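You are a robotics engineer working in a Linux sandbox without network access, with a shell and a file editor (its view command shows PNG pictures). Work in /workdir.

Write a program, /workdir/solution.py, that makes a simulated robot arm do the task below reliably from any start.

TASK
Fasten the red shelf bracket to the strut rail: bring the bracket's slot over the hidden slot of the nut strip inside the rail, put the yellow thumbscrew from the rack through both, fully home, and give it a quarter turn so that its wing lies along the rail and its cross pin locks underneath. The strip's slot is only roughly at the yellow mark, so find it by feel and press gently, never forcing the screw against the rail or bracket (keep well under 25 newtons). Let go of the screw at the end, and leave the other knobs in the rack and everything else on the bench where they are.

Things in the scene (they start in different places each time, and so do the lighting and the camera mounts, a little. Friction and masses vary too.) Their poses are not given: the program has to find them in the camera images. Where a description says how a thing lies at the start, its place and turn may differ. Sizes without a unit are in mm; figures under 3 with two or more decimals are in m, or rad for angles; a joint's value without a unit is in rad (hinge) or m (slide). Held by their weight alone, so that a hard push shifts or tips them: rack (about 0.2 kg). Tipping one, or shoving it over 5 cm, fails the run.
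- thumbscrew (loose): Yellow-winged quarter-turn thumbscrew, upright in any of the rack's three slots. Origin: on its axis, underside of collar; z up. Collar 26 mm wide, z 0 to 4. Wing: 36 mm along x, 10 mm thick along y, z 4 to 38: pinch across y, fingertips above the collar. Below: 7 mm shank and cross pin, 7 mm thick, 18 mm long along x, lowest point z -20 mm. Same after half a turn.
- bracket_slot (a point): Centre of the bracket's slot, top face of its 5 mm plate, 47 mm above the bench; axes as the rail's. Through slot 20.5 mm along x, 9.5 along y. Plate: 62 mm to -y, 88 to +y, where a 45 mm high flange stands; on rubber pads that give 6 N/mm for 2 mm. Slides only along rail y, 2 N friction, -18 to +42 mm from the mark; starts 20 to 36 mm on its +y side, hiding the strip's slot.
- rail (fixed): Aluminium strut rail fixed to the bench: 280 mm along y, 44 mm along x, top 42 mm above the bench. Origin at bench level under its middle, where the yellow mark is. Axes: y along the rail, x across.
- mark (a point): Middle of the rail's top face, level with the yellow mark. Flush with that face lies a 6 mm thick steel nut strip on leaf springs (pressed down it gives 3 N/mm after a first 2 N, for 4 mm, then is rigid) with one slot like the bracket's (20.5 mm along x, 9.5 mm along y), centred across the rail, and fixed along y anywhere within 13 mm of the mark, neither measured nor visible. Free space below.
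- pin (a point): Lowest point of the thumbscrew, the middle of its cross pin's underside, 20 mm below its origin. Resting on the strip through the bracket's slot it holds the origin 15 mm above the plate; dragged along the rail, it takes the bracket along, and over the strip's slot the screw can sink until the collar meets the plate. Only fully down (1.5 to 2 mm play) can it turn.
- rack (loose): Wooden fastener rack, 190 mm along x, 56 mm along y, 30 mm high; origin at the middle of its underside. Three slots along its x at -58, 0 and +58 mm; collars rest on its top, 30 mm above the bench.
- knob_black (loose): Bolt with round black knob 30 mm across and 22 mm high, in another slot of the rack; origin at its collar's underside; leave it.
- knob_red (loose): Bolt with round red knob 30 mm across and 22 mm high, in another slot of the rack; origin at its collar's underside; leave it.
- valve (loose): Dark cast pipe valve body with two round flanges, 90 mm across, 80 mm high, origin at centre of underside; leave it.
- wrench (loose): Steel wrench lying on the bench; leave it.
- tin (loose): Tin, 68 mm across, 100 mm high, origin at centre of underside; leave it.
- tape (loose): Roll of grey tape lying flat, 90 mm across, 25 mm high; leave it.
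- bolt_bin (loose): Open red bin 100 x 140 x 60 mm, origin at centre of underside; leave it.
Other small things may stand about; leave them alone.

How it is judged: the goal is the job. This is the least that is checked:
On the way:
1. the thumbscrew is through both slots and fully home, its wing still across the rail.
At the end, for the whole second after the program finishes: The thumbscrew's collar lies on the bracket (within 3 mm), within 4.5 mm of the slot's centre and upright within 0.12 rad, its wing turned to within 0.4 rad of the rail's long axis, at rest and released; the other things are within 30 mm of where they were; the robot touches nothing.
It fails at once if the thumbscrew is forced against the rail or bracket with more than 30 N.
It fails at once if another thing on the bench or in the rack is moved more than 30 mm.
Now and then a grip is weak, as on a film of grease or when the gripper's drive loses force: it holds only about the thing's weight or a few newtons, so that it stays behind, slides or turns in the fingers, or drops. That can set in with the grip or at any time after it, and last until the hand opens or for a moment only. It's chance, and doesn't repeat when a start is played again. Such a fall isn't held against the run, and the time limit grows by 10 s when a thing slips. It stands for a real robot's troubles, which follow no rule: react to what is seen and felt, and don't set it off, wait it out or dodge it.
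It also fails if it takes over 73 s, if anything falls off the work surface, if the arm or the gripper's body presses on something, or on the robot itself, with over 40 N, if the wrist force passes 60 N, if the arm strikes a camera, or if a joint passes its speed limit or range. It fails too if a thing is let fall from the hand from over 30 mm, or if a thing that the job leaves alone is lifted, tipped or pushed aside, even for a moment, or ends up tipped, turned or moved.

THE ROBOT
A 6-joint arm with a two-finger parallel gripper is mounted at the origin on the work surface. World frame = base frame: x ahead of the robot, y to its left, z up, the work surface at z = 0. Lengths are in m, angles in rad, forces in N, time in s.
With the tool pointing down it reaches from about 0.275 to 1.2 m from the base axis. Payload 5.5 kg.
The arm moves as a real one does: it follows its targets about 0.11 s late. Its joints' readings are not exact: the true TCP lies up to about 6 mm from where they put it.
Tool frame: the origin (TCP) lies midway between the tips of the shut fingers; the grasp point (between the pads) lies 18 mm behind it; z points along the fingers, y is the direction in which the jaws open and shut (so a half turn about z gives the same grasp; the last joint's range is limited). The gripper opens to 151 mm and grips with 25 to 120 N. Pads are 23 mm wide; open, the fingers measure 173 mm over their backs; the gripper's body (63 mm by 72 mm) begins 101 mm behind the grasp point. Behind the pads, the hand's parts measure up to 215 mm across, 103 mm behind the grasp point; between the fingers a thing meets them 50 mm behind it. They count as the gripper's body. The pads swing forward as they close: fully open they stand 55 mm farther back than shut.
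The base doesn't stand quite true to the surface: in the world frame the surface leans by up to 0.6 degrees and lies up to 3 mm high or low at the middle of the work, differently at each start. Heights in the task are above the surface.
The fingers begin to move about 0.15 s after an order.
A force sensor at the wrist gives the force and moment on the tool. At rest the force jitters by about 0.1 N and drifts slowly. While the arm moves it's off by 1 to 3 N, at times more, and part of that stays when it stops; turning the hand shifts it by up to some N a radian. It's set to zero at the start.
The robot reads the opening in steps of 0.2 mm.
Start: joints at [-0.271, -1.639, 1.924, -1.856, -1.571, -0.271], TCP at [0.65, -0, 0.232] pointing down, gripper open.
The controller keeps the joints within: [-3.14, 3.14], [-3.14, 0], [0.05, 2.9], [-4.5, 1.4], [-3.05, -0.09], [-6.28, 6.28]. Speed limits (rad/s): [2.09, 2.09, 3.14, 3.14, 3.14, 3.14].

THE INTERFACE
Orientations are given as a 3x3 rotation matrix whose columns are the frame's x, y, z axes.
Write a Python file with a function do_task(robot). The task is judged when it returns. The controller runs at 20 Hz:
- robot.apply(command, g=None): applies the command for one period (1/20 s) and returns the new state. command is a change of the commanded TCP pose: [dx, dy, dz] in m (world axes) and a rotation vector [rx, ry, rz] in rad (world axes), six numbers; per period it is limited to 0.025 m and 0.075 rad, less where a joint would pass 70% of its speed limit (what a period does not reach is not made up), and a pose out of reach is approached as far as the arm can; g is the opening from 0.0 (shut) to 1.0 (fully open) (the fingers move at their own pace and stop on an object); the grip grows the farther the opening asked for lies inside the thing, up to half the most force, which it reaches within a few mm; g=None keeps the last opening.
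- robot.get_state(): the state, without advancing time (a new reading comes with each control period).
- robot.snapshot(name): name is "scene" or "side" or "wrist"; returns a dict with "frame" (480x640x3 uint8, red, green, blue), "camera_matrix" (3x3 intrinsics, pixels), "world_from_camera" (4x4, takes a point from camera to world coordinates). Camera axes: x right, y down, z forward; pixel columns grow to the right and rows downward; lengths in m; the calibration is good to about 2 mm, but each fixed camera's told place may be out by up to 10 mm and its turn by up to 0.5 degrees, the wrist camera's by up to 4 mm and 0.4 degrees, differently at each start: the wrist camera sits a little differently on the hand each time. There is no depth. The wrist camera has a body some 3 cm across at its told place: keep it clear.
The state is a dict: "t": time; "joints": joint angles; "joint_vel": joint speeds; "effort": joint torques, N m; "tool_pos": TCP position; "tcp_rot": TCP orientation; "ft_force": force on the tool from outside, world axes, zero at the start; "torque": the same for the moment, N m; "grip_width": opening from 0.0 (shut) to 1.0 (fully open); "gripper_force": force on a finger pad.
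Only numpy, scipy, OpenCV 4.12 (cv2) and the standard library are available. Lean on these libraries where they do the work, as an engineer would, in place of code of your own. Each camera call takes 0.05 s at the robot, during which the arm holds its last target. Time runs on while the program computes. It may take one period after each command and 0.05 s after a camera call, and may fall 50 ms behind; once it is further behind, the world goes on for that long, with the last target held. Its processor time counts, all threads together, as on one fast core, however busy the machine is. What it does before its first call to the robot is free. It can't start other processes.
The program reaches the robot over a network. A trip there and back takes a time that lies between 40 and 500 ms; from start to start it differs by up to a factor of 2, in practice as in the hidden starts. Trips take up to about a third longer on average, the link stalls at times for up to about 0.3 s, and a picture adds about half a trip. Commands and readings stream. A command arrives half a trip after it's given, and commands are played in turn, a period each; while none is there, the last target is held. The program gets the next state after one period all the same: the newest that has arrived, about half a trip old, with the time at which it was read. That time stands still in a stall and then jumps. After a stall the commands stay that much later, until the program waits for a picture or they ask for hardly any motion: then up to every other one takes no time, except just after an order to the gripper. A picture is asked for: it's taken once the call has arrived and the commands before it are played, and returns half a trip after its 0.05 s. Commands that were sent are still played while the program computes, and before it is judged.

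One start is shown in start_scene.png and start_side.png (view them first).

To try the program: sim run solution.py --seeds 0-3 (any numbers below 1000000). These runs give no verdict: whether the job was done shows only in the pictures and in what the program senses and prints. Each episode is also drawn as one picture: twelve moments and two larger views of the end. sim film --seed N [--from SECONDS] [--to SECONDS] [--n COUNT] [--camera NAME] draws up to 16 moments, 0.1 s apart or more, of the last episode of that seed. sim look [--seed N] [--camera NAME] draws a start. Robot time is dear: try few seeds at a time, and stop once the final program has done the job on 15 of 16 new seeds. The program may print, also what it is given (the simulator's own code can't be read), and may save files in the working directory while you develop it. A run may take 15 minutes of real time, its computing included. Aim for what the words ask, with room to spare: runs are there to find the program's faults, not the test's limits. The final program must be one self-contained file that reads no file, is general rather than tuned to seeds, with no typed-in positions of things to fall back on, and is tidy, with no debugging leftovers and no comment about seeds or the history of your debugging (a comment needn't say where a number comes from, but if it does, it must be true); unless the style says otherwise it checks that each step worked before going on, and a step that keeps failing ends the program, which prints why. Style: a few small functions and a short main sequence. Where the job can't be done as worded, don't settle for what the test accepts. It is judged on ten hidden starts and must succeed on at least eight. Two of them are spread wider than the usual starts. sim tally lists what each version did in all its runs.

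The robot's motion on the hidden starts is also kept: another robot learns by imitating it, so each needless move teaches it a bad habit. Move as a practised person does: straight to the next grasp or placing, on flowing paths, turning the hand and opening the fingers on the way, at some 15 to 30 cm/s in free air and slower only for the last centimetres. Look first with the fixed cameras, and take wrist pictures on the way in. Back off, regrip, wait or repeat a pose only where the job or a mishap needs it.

View /workdir/start_scene.png

View /workdir/start_side.png

```bash
cd /workdir; ls -la; sim --help; sim run --help; sim look --help; sim film --help; nproc; python3 -V
```

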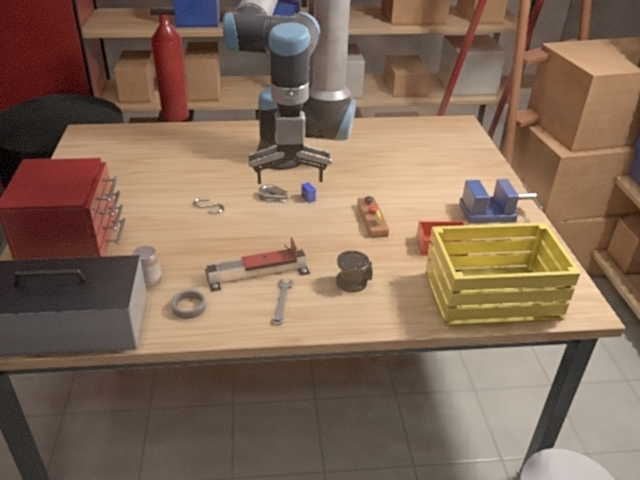

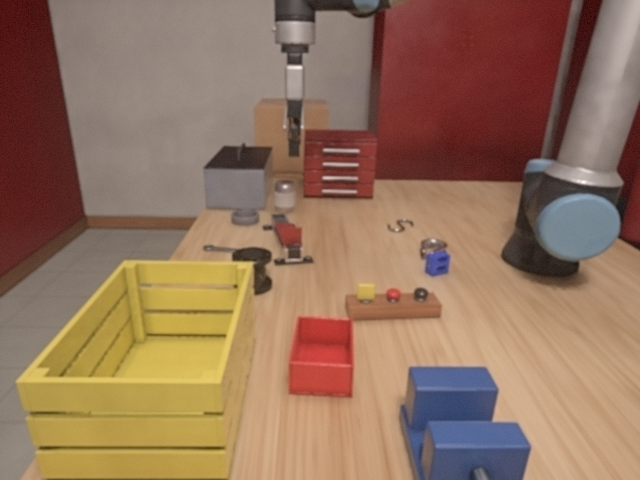

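```text
total 792
drwxr-xr-x  3 agent agent   4096 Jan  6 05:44 .
drwxr-xr-x 23 root  root    4096 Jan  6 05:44 ..
drwxr-xr-x  2 agent agent   4096 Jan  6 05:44 pics
-rw-r--r--  1 agent agent 423488 Jan  1  1970 start_scene.png
-rw-r--r--  1 agent agent 370649 Jan  1  1970 start_side.png
usage: sim [-h] {run,look,film,tally} ...

positional arguments:
  {run,look,film,tally}

options:
  -h, --help            show this help message and exit
usage: sim run [-h] [--seeds SEEDS] [--film] program

positional arguments:
  program

options:
  -h, --help     show this help message and exit
  --seeds SEEDS
  --film
usage: sim look [-h] [--seed SEED] [--camera CAMERA]

options:
  -h, --help       show this help message and exit
  --seed SEED
  --camera CAMERA
usage: sim film [-h] [--seed SEED] [--from START] [--to STOP] [--n N]
                [--camera CAMERA]

options:
  -h, --help       show this help message and exit
  --seed SEED
  --from START
  --to STOP
  --n N
  --camera CAMERA
4
Python 3.13.15
```

```bash
cd /workdir; mkdir -p d; cat > cap.py <<'E'
import numpy as np, cv2, pickle, time, os
def do_task(robot):
    s=robot.get_state()
    out={'s':s}
    for n in ('scene','side','wrist'):
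        out[n]=robot.snapshot(n)
        print(n, robot.get_state()['t'])
    k=len([f for f in os.listdir('d') if f.startswith('cap')])
    import hashlib
    h=hashlib.md5(out['scene']['world_from_camera'].tobytes()).hexdigest()[:6]
    pickle.dump(out,open(f'd/cap_{h}.pkl','wb'))
    np.set_printoptions(precision=4,suppress=True)
    print(h,s)
    for n in ('scene','side','wrist'):
        print(out[n]['camera_matrix'],out[n]['world_from_camera'])
E
sim run cap.py --seeds 0-5; ls d pics; sim tally
```

```text
seed 0: ran (1.77 s)
  peaks (forces smoothed over 0.04 s; joint_speed as a share of its limit): {'wrist_N': 0.04, 'joint_speed': 0.0}
  printed:
    scene 0.1167
    side 0.25
    wrist 0.4417
    2fe466 {'t': 0.0, 'joints': array([-0.271 , -1.6387,  1.9242, -1.8563, -1.5708, -0.271 ]), 'joint_vel': array([ 0.0012, -0.0007, -0.0027, -0.0006, -0.0029, -0.0001]), 'effort': array([ -0.2647, -40.825 , -47.1319,  -4.5118,  -0.0316,   0.0041]), 'tool_pos': array([ 0.65 , -0.   ,  0.232]), 'tcp_rot': array([[ 1.,  0., -0.],
           [ 0., -1., -0.],
           [-0.,  0., -1.]]), 'ft_force': array([0., 0., 0.]), 'torque': array([-0.    , -0.0004,  0.0003]), 'gripper_force': 0.0, 'grip_width': 1.000026525198939}
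    [[615.5759   0.     306.7787]
     [  0.     615.5759 237.8928]
     [  0.       0.       1.    ]] [[ 0.0827  0.588  -0.8046  2.0452]
     [ 0.9965 -0.0376  0.075  -0.0874]
     [ 0.0139 -0.808  -0.5891  1.1327]
     [ 0.      0.      0.      1.    ]]
    [[465.471    0.     318.0764]
     [  0.     465.471  241.894 ]
     [  0.       0.       1.    ]] [[-0.9997 -0.0245  0.0028  0.6022]
     [-0.0117  0.3682 -0.9297  1.0961]
     [ 0.0218 -0.9294 -0.3684  0.4778]
     [ 0.      0.      0.      1.    ]]
    [[506.8352   0.     328.5006]
     [  0.     506.8352 248.2375]
     [  0.       0.       1.    ]] [[-0.0004 -0.9367 -0.3502  0.7454]
     [-1.      0.0005 -0.0002  0.0234]
     [ 0.0004  0.3502 -0.9367  0.4558]
     [ 0.      0.      0.      1.    ]]
seed 1: ran (1.69 s)
  peaks (forces smoothed over 0.04 s; joint_speed as a share of its limit): {'wrist_N': 0.03, 'joint_speed': 0.0}
  printed:
    scene 0.1083
    side 0.2333
    wrist 0.3583
    f0bf68 {'t': 0.0, 'joints': array([-0.271 , -1.6387,  1.9242, -1.8563, -1.5708, -0.271 ]), 'joint_vel': array([-0.0003,  0.0005, -0.0019, -0.0003,  0.0037,  0.0018]), 'effort': array([ -0.1446, -40.3295, -47.2227,  -4.53  ,   0.0054,   0.0098]), 'tool_pos': array([ 0.65 , -0.   ,  0.232]), 'tcp_rot': array([[ 1., -0.,  0.],
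           [-0., -1., -0.],
           [ 0.,  0., -1.]]), 'ft_force': array([0., 0., 0.]), 'torque': array([0.0049, 0.0033, 0.0019]), 'gripper_force': 0.0, 'grip_width': 1.000026525198939}
    [[615.5759   0.     306.7787]
     [  0.     615.5759 237.8928]
     [  0.       0.       1.    ]] [[ 0.0979  0.5721 -0.8143  2.0585]
     [ 0.9952 -0.0492  0.0851 -0.1007]
     [ 0.0086 -0.8187 -0.5742  1.0767]
     [ 0.      0.      0.      1.    ]]
    [[465.471    0.     318.0764]
     [  0.     465.471  241.894 ]
     [  0.       0.       1.    ]] [[-0.9999  0.0139 -0.005   0.6058]
     [ 0.0098  0.3692 -0.9293  1.1129]
     [-0.0111 -0.9293 -0.3693  0.4833]
     [ 0.      0.      0.      1.    ]]
    [[506.8352   0.     328.5006]
     [  0.     506.8352 248.2375]
     [  0.       0.       1.    ]] [[-0.0004 -0.9367 -0.3502  0.7454]
     [-1.      0.0005 -0.0002  0.0234]
     [ 0.0004  0.3502 -0.9367  0.4558]
     [ 0.      0.      0.      1.    ]]
seed 2: ran (1.77 s)
  peaks (forces smoothed over 0.04 s; joint_speed as a share of its limit): {'wrist_N': 0.05, 'joint_speed': 0.0}
  printed:
    scene 0.125
    side 0.2833
    wrist 0.4417
    733125 {'t': 0.0, 'joints': array([-0.271 , -1.6387,  1.9242, -1.8563, -1.5708, -0.271 ]), 'joint_vel': array([-0.0008, -0.0011,  0.0008,  0.0009,  0.0004, -0.0017]), 'effort': array([ -0.2965, -40.9733, -47.1065,  -4.5069,  -0.0371,  -0.0074]), 'tool_pos': array([ 0.65 , -0.   ,  0.232]), 'tcp_rot': array([[ 1.,  0., -0.],
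           [ 0., -1., -0.],
           [-0.,  0., -1.]]), 'ft_force': array([0., 0., 0.]), 'torque': array([-0.0001,  0.0007,  0.0005]), 'gripper_force': 0.0, 'grip_width': 1.000026525198939}
    [[615.5759   0.     306.7787]
     [  0.     615.5759 237.8928]
     [  0.       0.       1.    ]] [[ 0.0844  0.5874 -0.8049  2.061 ]
     [ 0.9964 -0.0566  0.0632 -0.0794]
     [-0.0084 -0.8073 -0.5901  1.114 ]
     [ 0.      0.      0.      1.    ]]
    [[465.471    0.     318.0764]
     [  0.     465.471  241.894 ]
     [  0.       0.       1.    ]] [[-0.9998 -0.0082  0.0195  0.5983]
     [-0.0211  0.3905 -0.9204  1.1155]
     [-0.     -0.9206 -0.3905  0.5134]
     [ 0.      0.      0.      1.    ]]
    [[506.8352   0.     328.5006]
     [  0.     506.8352 248.2375]
     [  0.       0.       1.    ]] [[-0.0004 -0.9367 -0.3502  0.7454]
     [-1.      0.0005 -0.0002  0.0234]
     [ 0.0004  0.3502 -0.9367  0.4558]
     [ 0.      0.      0.      1.    ]]
seed 3: ran (1.77 s)
  peaks (forces smoothed over 0.04 s; joint_speed as a share of its limit): {'wrist_N': 0.03, 'joint_speed': 0.0}
  printed:
    scene 0.125
    side 0.275
    wrist 0.4417
    f012e3 {'t': 0.0, 'joints': array([-0.271 , -1.6387,  1.9242, -1.8563, -1.5708, -0.271 ]), 'joint_vel': array([-0.0012,  0.0011,  0.0004,  0.0011, -0.0004, -0.0011]), 'effort': array([  0.0735, -41.731 , -46.9653,  -4.4668,  -0.0265,  -0.0016]), 'tool_pos': array([ 0.65 , -0.   ,  0.232]), 'tcp_rot': array([[ 1.,  0.,  0.],
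           [ 0., -1.,  0.],
           [ 0., -0., -1.]]), 'ft_force': array([0., 0., 0.]), 'torque': array([-0.0039,  0.0006,  0.003 ]), 'gripper_force': 0.0, 'grip_width': 1.000026525198939}
    [[615.5759   0.     306.7787]
     [  0.     615.5759 237.8928]
     [  0.       0.       1.    ]] [[ 0.082   0.597  -0.7981  2.0524]
     [ 0.9966 -0.0521  0.0634 -0.0895]
     [-0.0037 -0.8006 -0.5992  1.1262]
     [ 0.      0.      0.      1.    ]]
    [[465.471    0.     318.0764]
     [  0.     465.471  241.894 ]
     [  0.       0.       1.    ]] [[-1.     -0.0005  0.0086  0.5769]
     [-0.0082  0.3381 -0.9411  1.1251]
     [-0.0024 -0.9411 -0.3381  0.4724]
     [ 0.      0.      0.      1.    ]]
    [[506.8352   0.     328.5006]
     [  0.     506.8352 248.2375]
     [  0.       0.       1.    ]] [[-0.0004 -0.9367 -0.3502  0.7454]
     [-1.      0.0005 -0.0002  0.0234]
     [ 0.0004  0.3502 -0.9367  0.4558]
     [ 0.      0.      0.      1.    ]]
seed 4: ran (1.77 s)
  peaks (forces smoothed over 0.04 s; joint_speed as a share of its limit): {'wrist_N': 0.03, 'joint_speed': 0.0}
  printed:
    scene 0.125
    side 0.2833
    wrist 0.4333
    357516 {'t': 0.0, 'joints': array([-0.271 , -1.6387,  1.9242, -1.8563, -1.5708, -0.271 ]), 'joint_vel': array([-0.0004,  0.0006, -0.0008, -0.0009, -0.0015,  0.0005]), 'effort': array([ -0.0387, -40.5677, -47.1889,  -4.519 ,  -0.0136,  -0.0057]), 'tool_pos': array([ 0.65 , -0.   ,  0.232]), 'tcp_rot': array([[ 1.,  0., -0.],
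           [ 0., -1., -0.],
           [-0.,  0., -1.]]), 'ft_force': array([0., 0., 0.]), 'torque': array([ 0.0007, -0.0013,  0.006 ]), 'gripper_force': 0.0, 'grip_width': 1.000026525198939}
    [[615.5759   0.     306.7787]
     [  0.     615.5759 237.8928]
     [  0.       0.       1.    ]] [[ 0.0852  0.5683 -0.8184  2.0672]
     [ 0.9963 -0.0574  0.0638 -0.0604]
     [-0.0107 -0.8208 -0.5711  1.112 ]
     [ 0.      0.      0.      1.    ]]
    [[465.471    0.     318.0764]
     [  0.     465.471  241.894 ]
     [  0.       0.       1.    ]] [[-0.9995 -0.0023 -0.0322  0.6202]
     [ 0.0289  0.3779 -0.9254  1.085 ]
     [ 0.0143 -0.9258 -0.3776  0.4997]
     [ 0.      0.      0.      1.    ]]
    [[506.8352   0.     328.5006]
     [  0.     506.8352 248.2375]
     [  0.       0.       1.    ]] [[-0.0004 -0.9367 -0.3502  0.7454]
     [-1.      0.0005 -0.0002  0.0234]
     [ 0.0004  0.3502 -0.9367  0.4558]
     [ 0.      0.      0.      1.    ]]
seed 5: ran (1.71 s)
  peaks (forces smoothed over 0.04 s; joint_speed as a share of its limit): {'wrist_N': 0.03, 'joint_speed': 0.0}
  printed:
    scene 0.1083
    side 0.25
    wrist 0.375
    81a6e7 {'t': 0.0, 'joints': array([-0.271 , -1.6387,  1.9242, -1.8563, -1.5708, -0.271 ]), 'joint_vel': array([ 0.0008,  0.0027, -0.0009, -0.0022,  0.0012, -0.0002]), 'effort': array([ -0.4182, -40.8078, -47.1569,  -4.5057,  -0.0525,   0.0049]), 'tool_pos': array([ 0.65 , -0.   ,  0.232]), 'tcp_rot': array([[ 1.,  0.,  0.],
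           [ 0., -1., -0.],
           [ 0.,  0., -1.]]), 'ft_force': array([0., 0., 0.]), 'torque': array([-0.0058, -0.002 , -0.0005]), 'gripper_force': 0.0, 'grip_width': 1.000026525198939}
    [[615.5759   0.     306.7787]
     [  0.     615.5759 237.8928]
     [  0.       0.       1.    ]] [[ 0.0704  0.5847 -0.8082  2.0534]
     [ 0.9972 -0.0217  0.0712 -0.1003]
     [ 0.0241 -0.811  -0.5846  1.1129]
     [ 0.      0.      0.      1.    ]]
    [[465.471    0.     318.0764]
     [  0.     465.471  241.894 ]
     [  0.       0.       1.    ]] [[-0.9997  0.0233  0.0109  0.5827]
     [-0.0016  0.3662 -0.9305  1.1047]
     [-0.0257 -0.9302 -0.3661  0.5001]
     [ 0.      0.      0.      1.    ]]
    [[506.8352   0.     328.5006]
     [  0.     506.8352 248.2375]
     [  0.       0.       1.    ]] [[-0.0004 -0.9367 -0.3502  0.7454]
     [-1.      0.0005 -0.0002  0.0234]
     [ 0.0004  0.3502 -0.9367  0.4558]
     [ 0.      0.      0.      1.    ]]
6 run
d:
cap_2fe466.pkl
cap_357516.pkl
cap_733125.pkl
cap_81a6e7.pkl
cap_f012e3.pkl
cap_f0bf68.pkl

pics:
version 1, cap.py: 6 runs, on seeds 0-5; peak wrist force 0 N, highest fall 0 mm, largest shift of a thing to be left alone 0 mm
The program as it stands hasn't run.
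```

```bash
cd /workdir; cat > mont.py <<'E'
import pickle,glob,cv2,numpy as np
ids=['2fe466','f0bf68','733125','f012e3','357516','81a6e7']
for k in range(2):
    rows=[]
    for i in ids[3*k:3*k+3]:
        d=pickle.load(open(f'd/cap_{i}.pkl','rb'))
        rows.append(np.hstack([d[n]['frame'][...,::-1] for n in('scene','side','wrist')]))
    cv2.imwrite(f'm{k}.png',np.vstack(rows))
E
python3 mont.py; for s in 6 7; do sim look --seed $s --camera scene; done; sim look --seed 6 --camera wrist; ls pics
```

View /workdir/m0.png

View /workdir/m1.png

```text
picture: /workdir/pics/look_1.png
picture: /workdir/pics/look_2.png
picture: /workdir/pics/look_3.png
look_1.png
look_2.png
look_3.png
```

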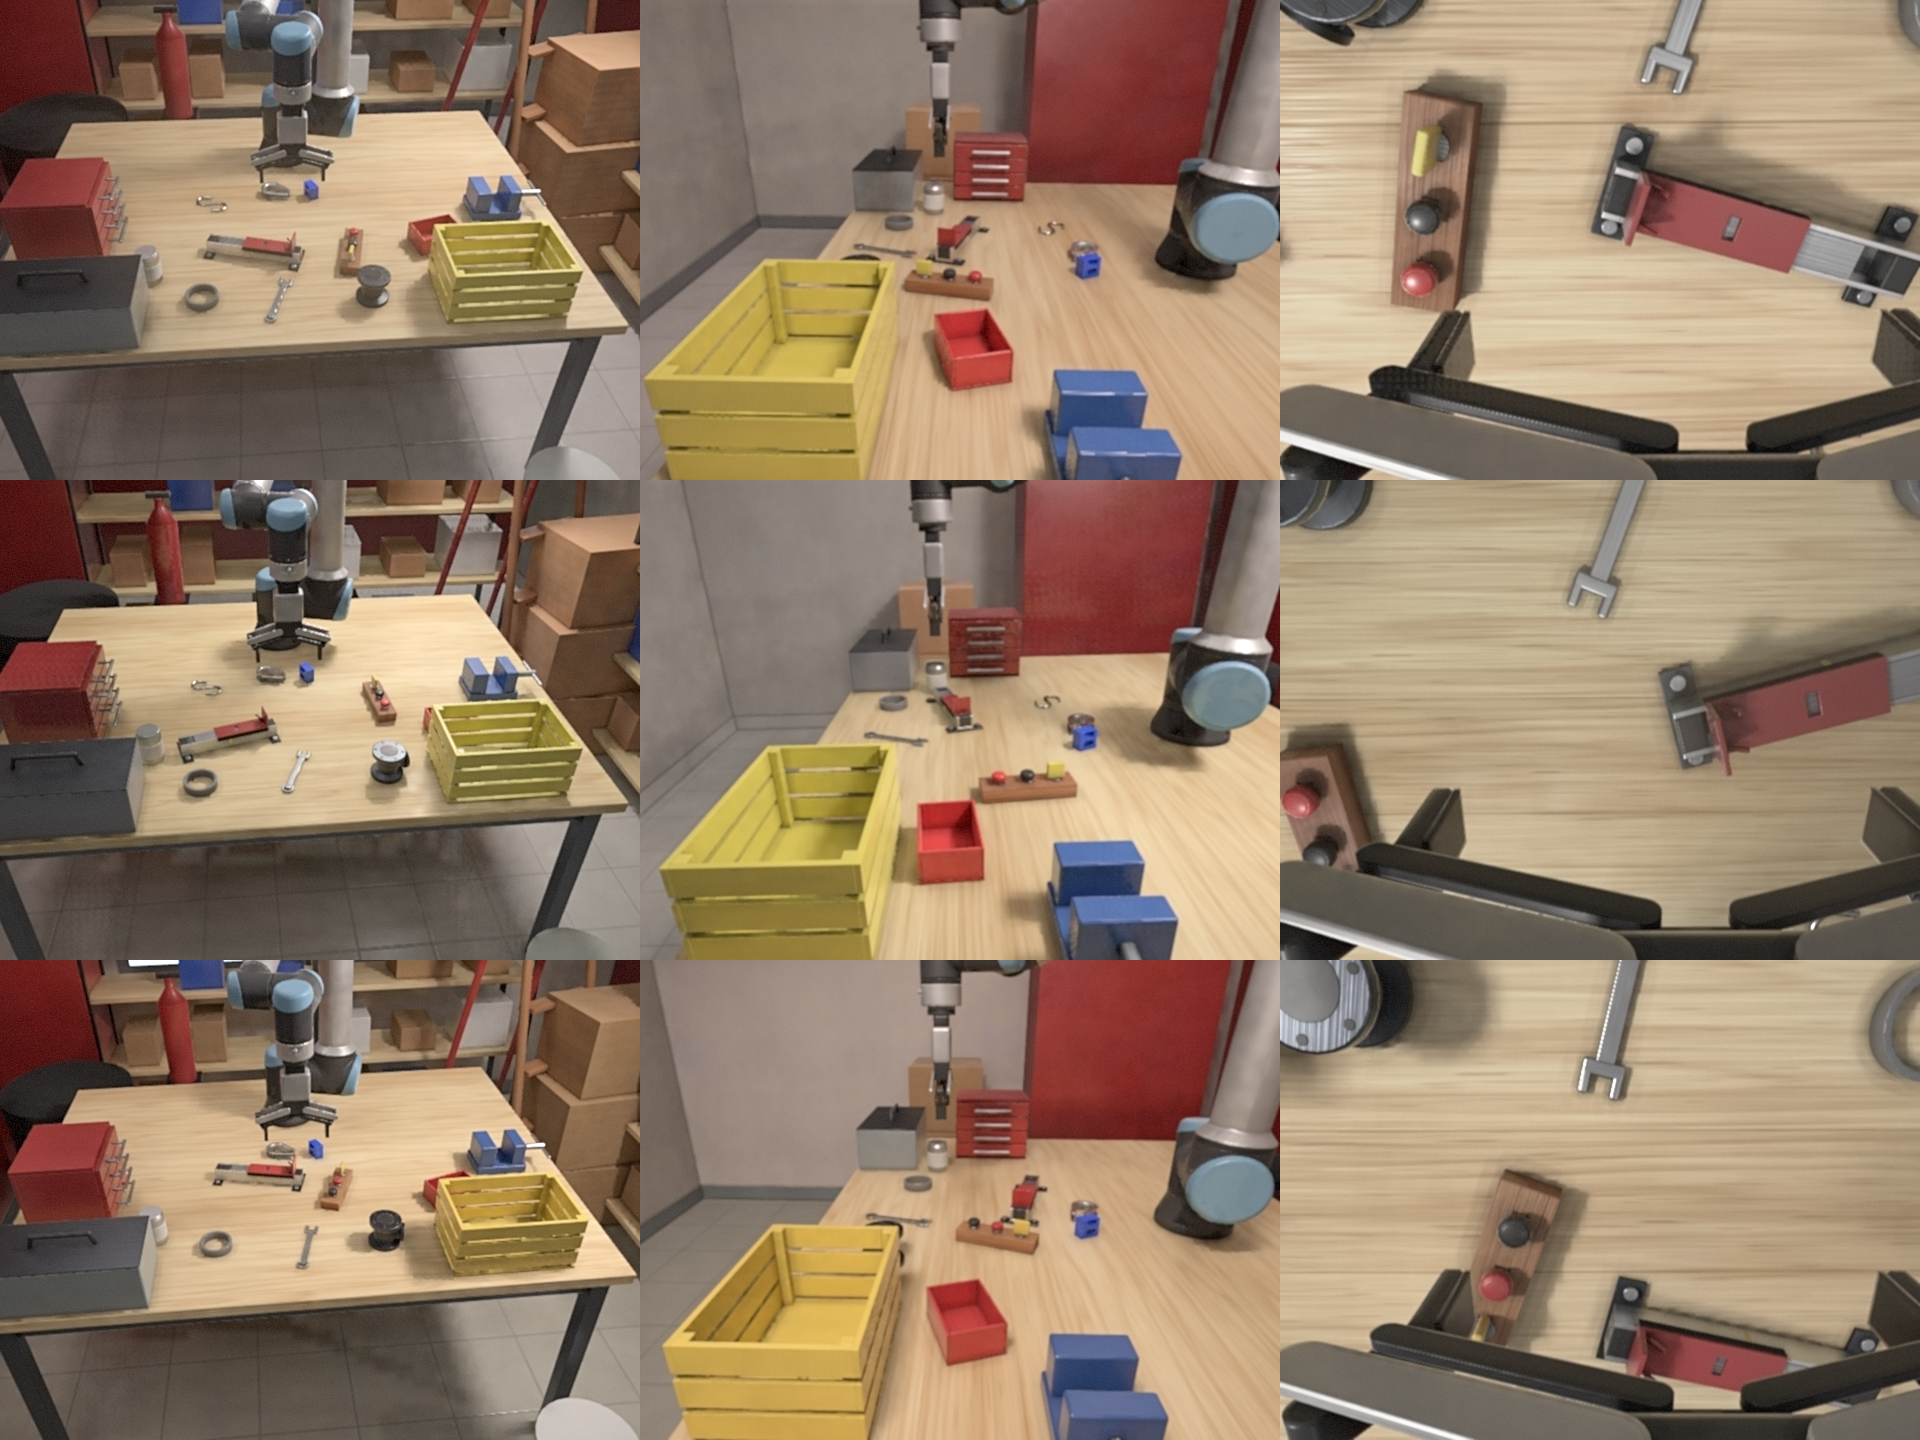

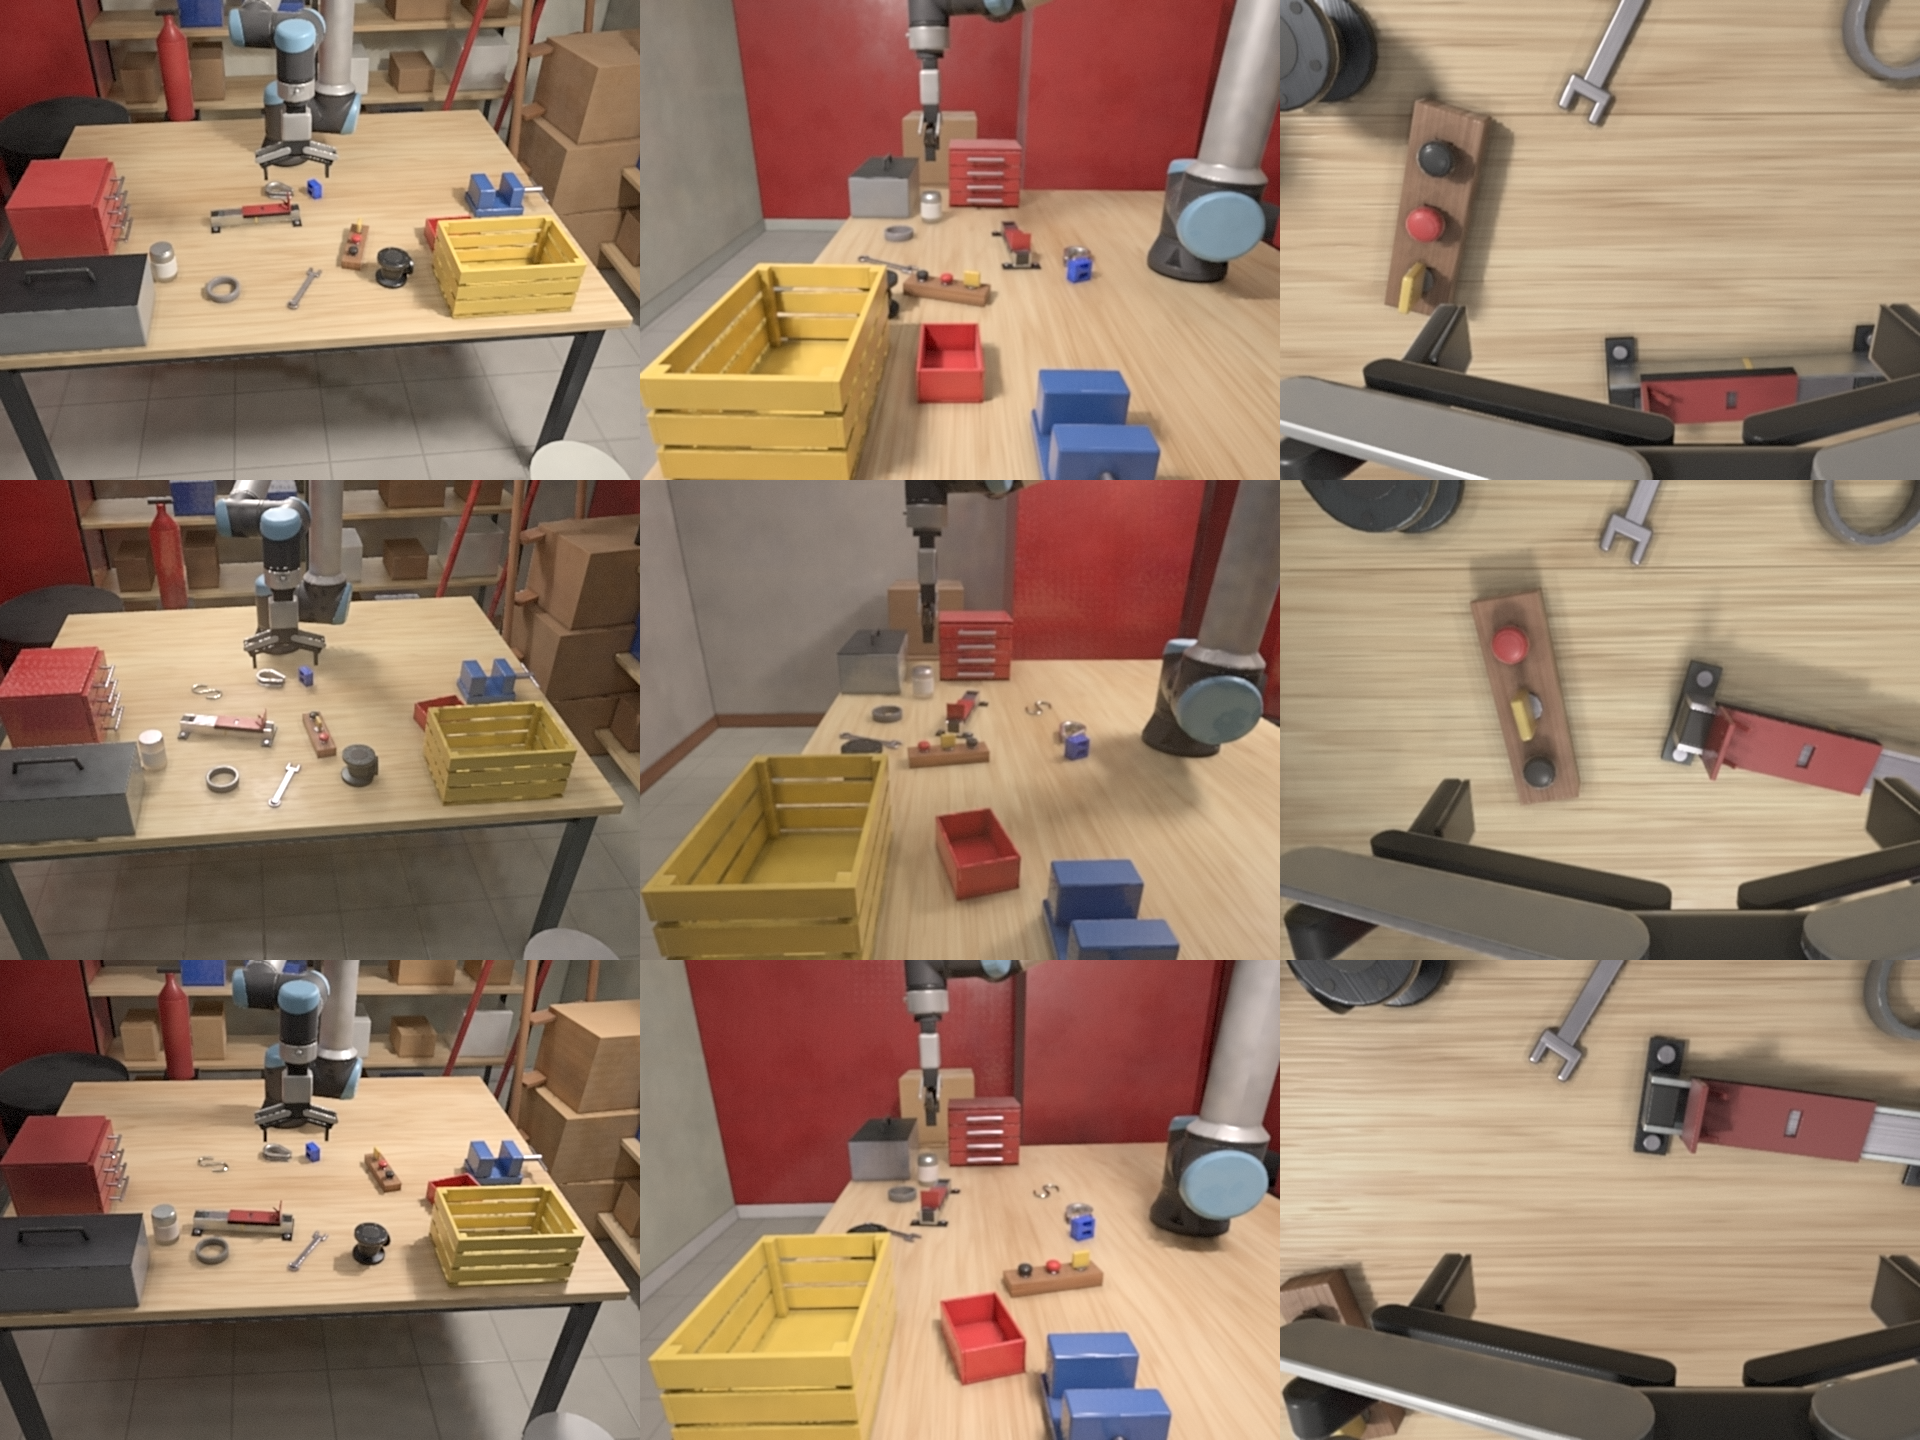

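```bash
cd /workdir; cat > z.py <<'E'
import pickle,glob,cv2,numpy as np
ids=['2fe466','f0bf68','733125','f012e3','357516','81a6e7']
def top(shot,z,res=0.0015):
    K,T=shot['camera_matrix'],np.linalg.inv(shot['world_from_camera'])
    P=K@T[:3]
    A=np.array([[0,-res,1.05],[-res,0,0.5],[0,0,z],[0,0,1]])
    return cv2.warpPerspective(shot['frame'][...,::-1],P@A,(620,500),flags=cv2.WARP_INVERSE_MAP|cv2.INTER_CUBIC)
rows=[]
for i in ids[:1]+ids[2:3]+ids[4:5]:
    d=pickle.load(open(f'd/cap_{i}.pkl','rb'))
    rows.append(np.hstack([top(d[n],.047) for n in('scene','side','wrist')]))
cv2.imwrite('m0.png',np.vstack(rows))
d=pickle.load(open(f'd/cap_{ids[0]}.pkl','rb'))
cv2.imwrite('m1.png',cv2.resize(d['wrist']['frame'][60:330,100:640,::-1],None,fx=3.4,fy=3.4,interpolation=cv2.INTER_CUBIC))
E
python3 z.py
```

View /workdir/m0.png

View /workdir/m1.png

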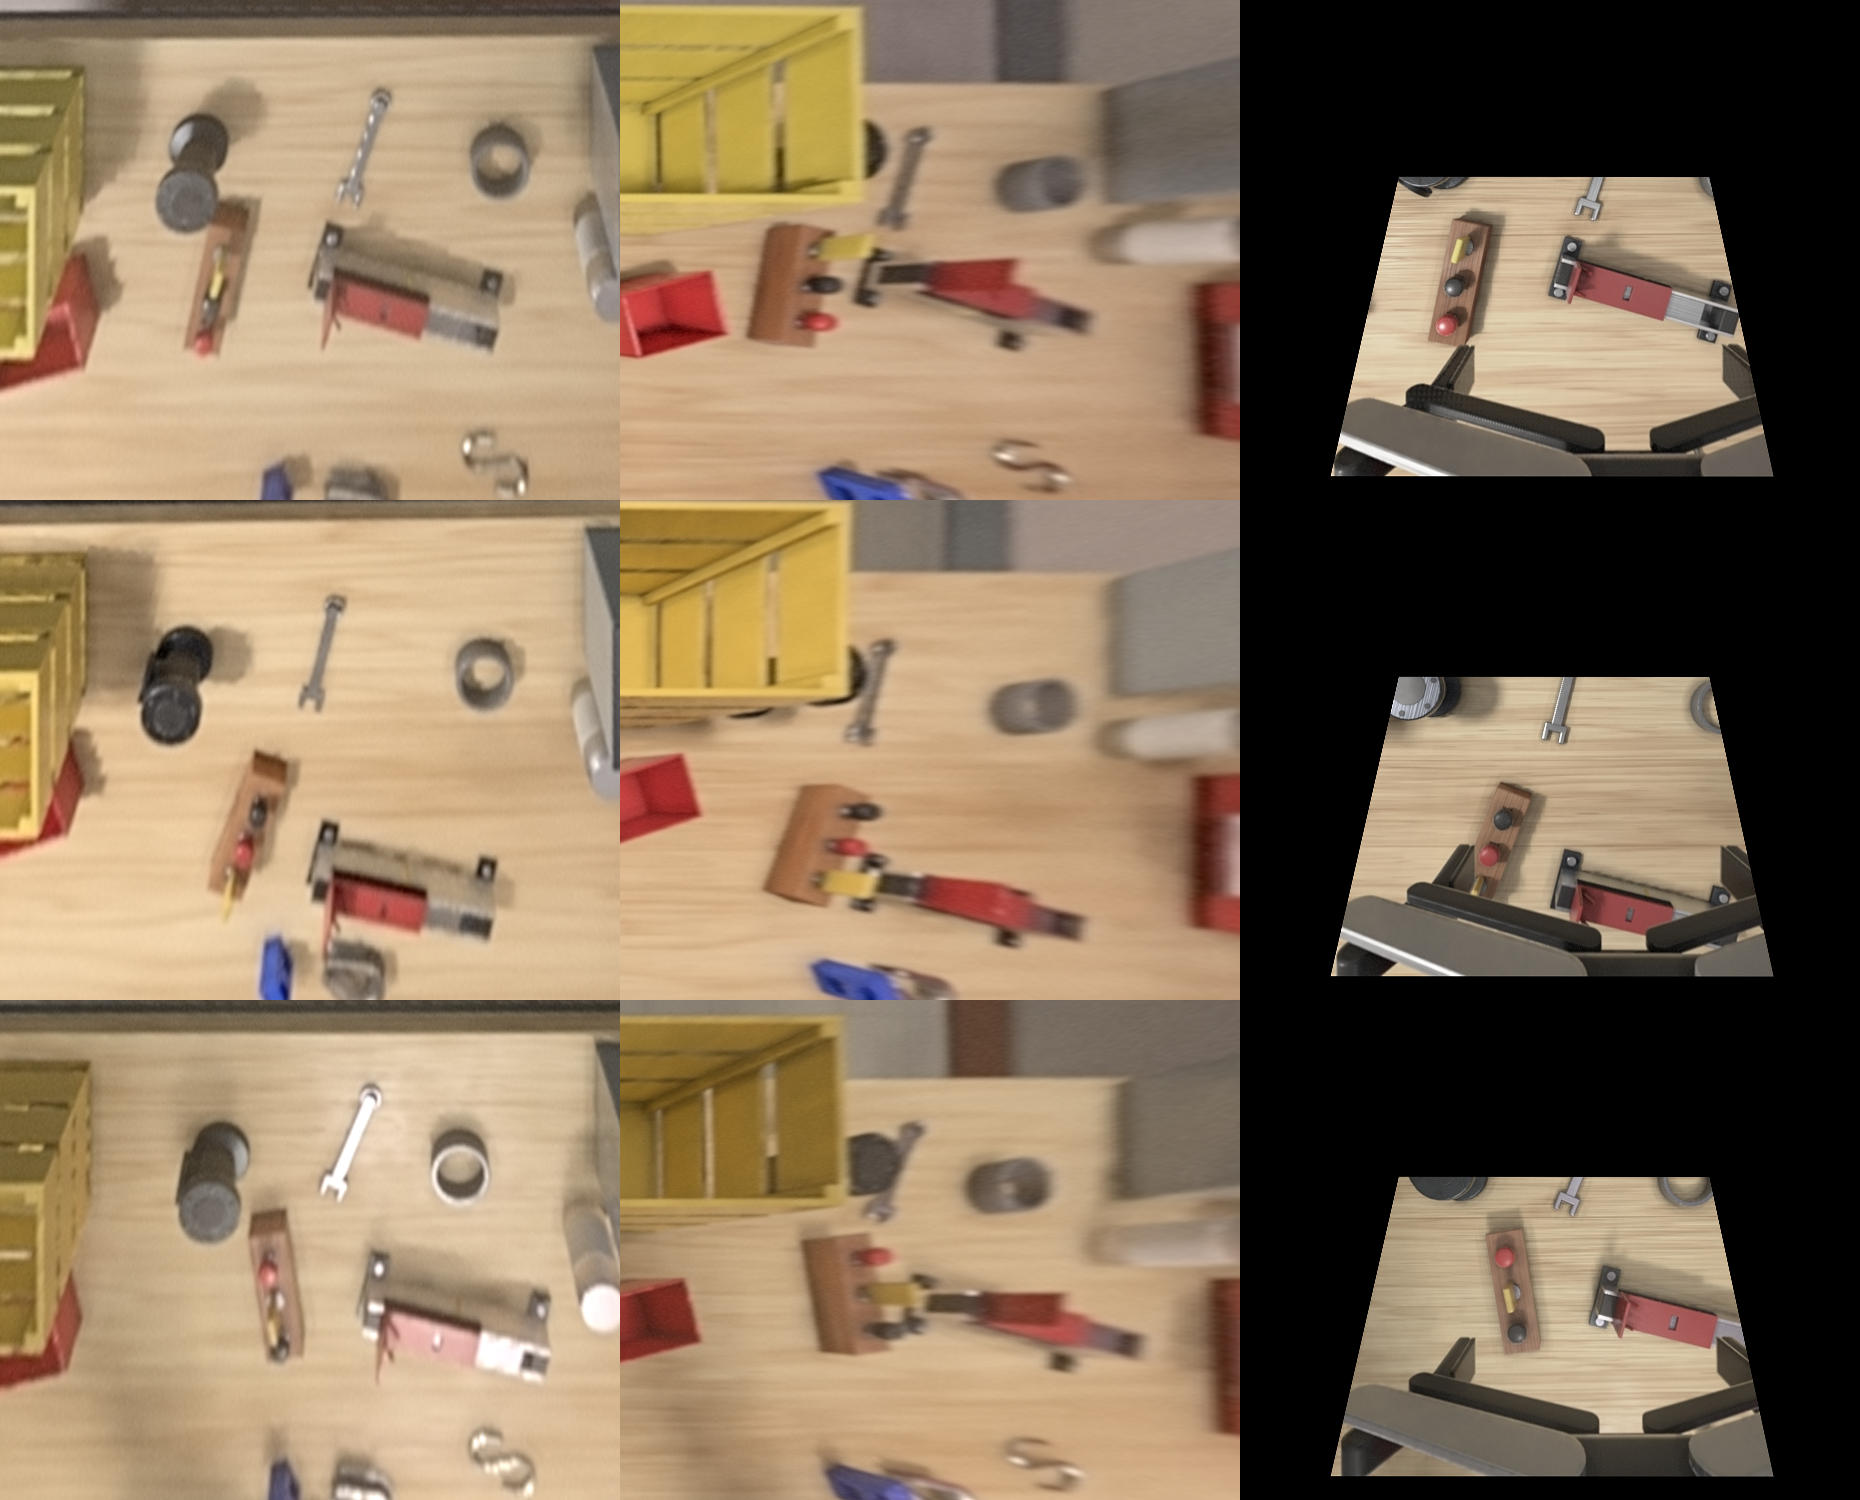

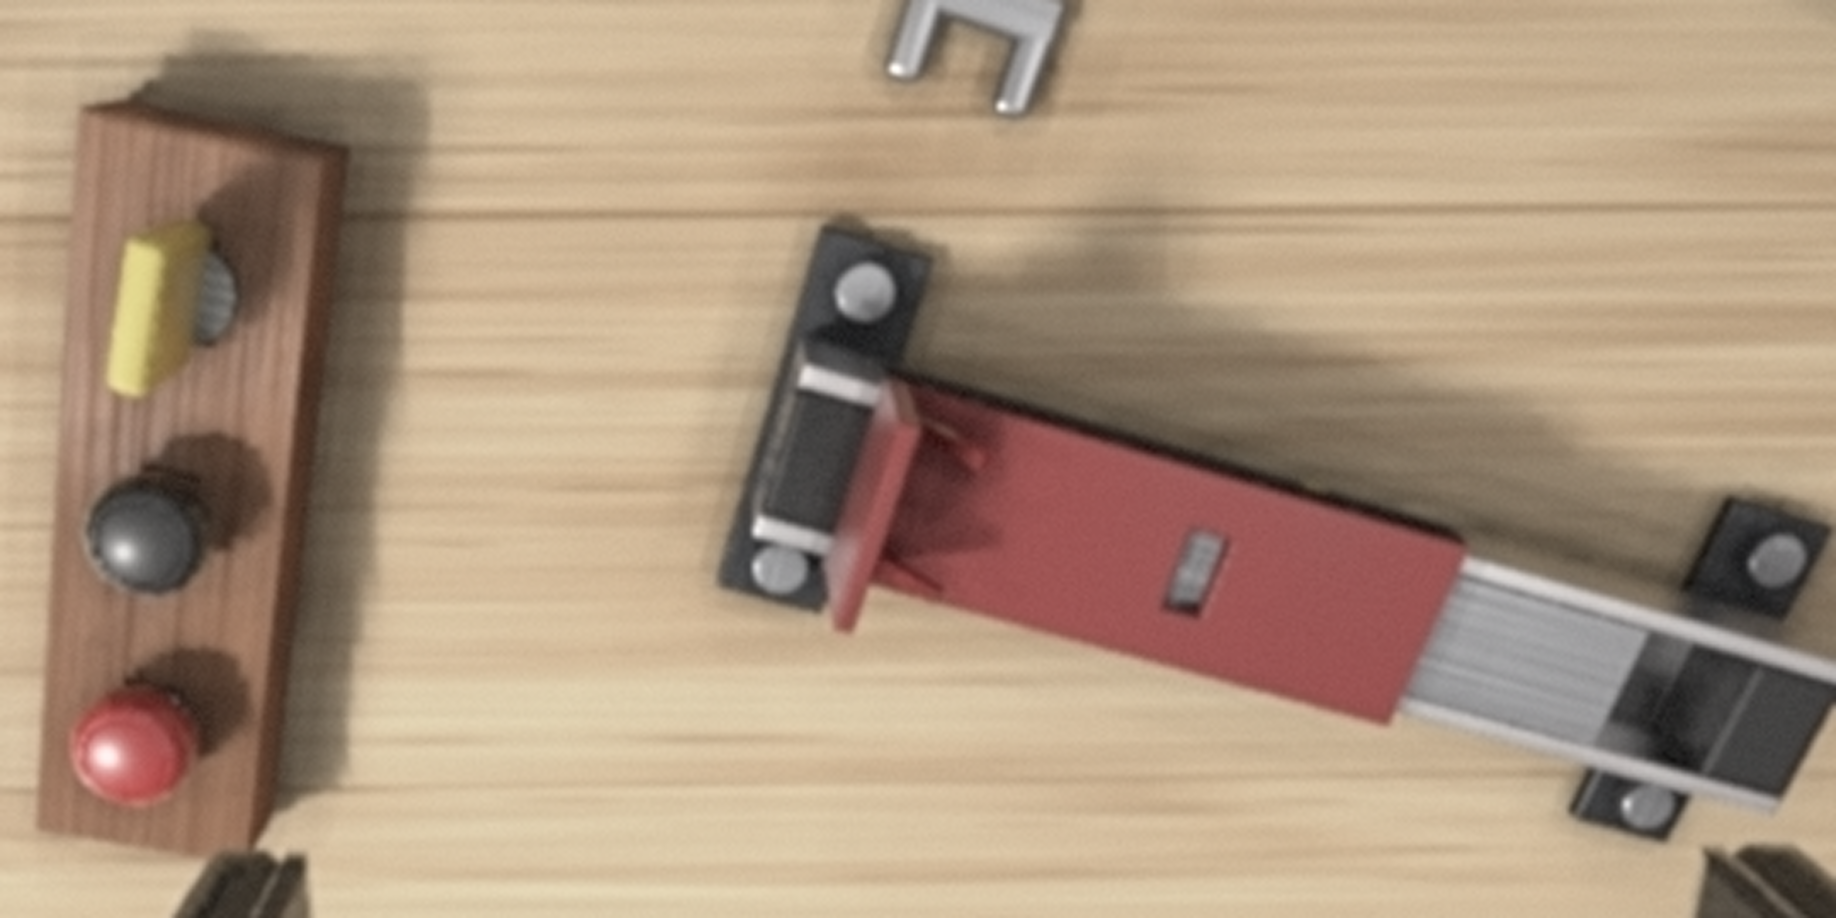

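```bash
cd /workdir; cat > z.py <<'E'
import pickle,glob,cv2,numpy as np
ids=['2fe466','f0bf68','733125','f012e3','357516','81a6e7']
pts={'2fe466':dict(scene=dict(yel=(350,249),red=(265,245),rack=(357,262),wood=(320,220)),side=dict(yel=(285,267),red=(309,243),rack=(310,288),wood=(450,330)),wrist=dict(yel=(140,150),yel2=(150,150),red=(480,235),rack=(150,250),wood=(260,250))),
'357516':dict(scene=dict(yel=(318,240),red=(240,243),rack=(326,267),wood=(380,220)),side=dict(yel=(308,261),red=(316,238),rack=(310,278),wood=(450,330)),wrist=dict(yel=(241,238),red=(560,285),rack=(240,200),wood=(330,250))),
'f0bf68':dict(scene=dict(yel=(375,202),red=(240,248),rack=(388,232),wood=(340,220)),side=dict(yel=(415,290),red=(318,228),rack=(390,310),wood=(450,350)),wrist=dict(red=(570,210),rack=(50,290),wood=(250,250))),
'f012e3':dict(scene=dict(yel=(357,228),red=(265,211),rack=(350,259),wood=(320,240)),side=dict(yel=(331,278),red=(378,240),rack=(310,295),wood=(450,350)),wrist=dict(yel=(127,293),red=(490,395),rack=(160,195),wood=(250,250)))}
for i,c in pts.items():
    d=pickle.load(open(f'd/cap_{i}.pkl','rb'))
    for n,p in c.items():
        f=d[n]['frame']; h=cv2.cvtColor(f.astype(np.float32)/255,cv2.COLOR_RGB2HSV)
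        print(i,n,{k:(f[v[1],v[0]].tolist(),int(h[v[1],v[0],0]),round(float(h[v[1],v[0],1]),2)) for k,v in p.items()})
rows=[]
for i in ids:
    d=pickle.load(open(f'd/cap_{i}.pkl','rb'))
    r=[]
    for n in('scene','side'):
        f=d[n]['frame'][150:350,150:480]
        l=np.log(f.astype(np.float32)+8)
        l=l-np.median(l.reshape(-1,3),0)
        a=l[...,0]-l[...,1]; b=l[...,1]-l[...,2]
        r+=[f[...,::-1],np.clip(128+a*200,0,255).astype(np.uint8)[...,None].repeat(3,2),np.clip(128+(b-a)*200,0,255).astype(np.uint8)[...,None].repeat(3,2)]
    rows.append(np.hstack(r))
cv2.imwrite('m0.png',np.vstack(rows))
E
python3 z.py
```

View /workdir/m0.png

```text
2fe466 scene {'yel': ([217, 195, 135], 43, 0.38), 'red': ([157, 96, 88], 6, 0.44), 'rack': ([179, 138, 108], 25, 0.4), 'wood': ([218, 194, 159], 35, 0.27)}
2fe466 side {'yel': ([186, 156, 73], 44, 0.61), 'red': ([112, 43, 39], 3, 0.65), 'rack': ([141, 88, 56], 22, 0.6), 'wood': ([205, 168, 130], 30, 0.37)}
2fe466 wrist {'yel': ([225, 214, 141], 52, 0.37), 'yel2': ([127, 104, 66], 37, 0.48), 'red': ([156, 85, 85], 0, 0.46), 'rack': ([121, 92, 75], 22, 0.38), 'wood': ([215, 190, 158], 33, 0.27)}
357516 scene {'yel': ([224, 193, 145], 36, 0.35), 'red': ([237, 189, 181], 8, 0.24), 'rack': ([155, 120, 98], 23, 0.37), 'wood': ([174, 147, 113], 33, 0.35)}
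357516 side {'yel': ([154, 121, 62], 38, 0.6), 'red': ([93, 55, 44], 13, 0.53), 'rack': ([136, 95, 63], 26, 0.54), 'wood': ([162, 134, 101], 32, 0.38)}
357516 wrist {'yel': ([203, 180, 117], 43, 0.42), 'red': ([165, 88, 86], 1, 0.48), 'rack': ([116, 92, 77], 23, 0.34), 'wood': ([202, 183, 151], 37, 0.25)}
f0bf68 scene {'yel': ([141, 111, 58], 38, 0.59), 'red': ([165, 89, 85], 2, 0.48), 'rack': ([179, 137, 114], 21, 0.36), 'wood': ([232, 206, 166], 36, 0.28)}
f0bf68 side {'yel': ([208, 183, 89], 47, 0.57), 'red': ([154, 68, 57], 6, 0.63), 'rack': ([170, 116, 81], 23, 0.52), 'wood': ([233, 203, 159], 35, 0.32)}
f0bf68 wrist {'red': ([120, 69, 67], 2, 0.44), 'rack': ([134, 103, 86], 21, 0.36), 'wood': ([181, 160, 129], 35, 0.29)}
f012e3 scene {'yel': ([169, 132, 80], 35, 0.53), 'red': ([188, 91, 85], 3, 0.55), 'rack': ([188, 142, 108], 25, 0.43), 'wood': ([238, 208, 167], 34, 0.3)}
f012e3 side {'yel': ([228, 184, 93], 40, 0.59), 'red': ([183, 79, 69], 5, 0.62), 'rack': ([181, 131, 93], 25, 0.49), 'wood': ([218, 180, 139], 31, 0.36)}
f012e3 wrist {'yel': ([215, 188, 120], 42, 0.44), 'red': ([132, 61, 60], 0, 0.55), 'rack': ([143, 112, 93], 22, 0.35), 'wood': ([215, 193, 161], 35, 0.25)}
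```

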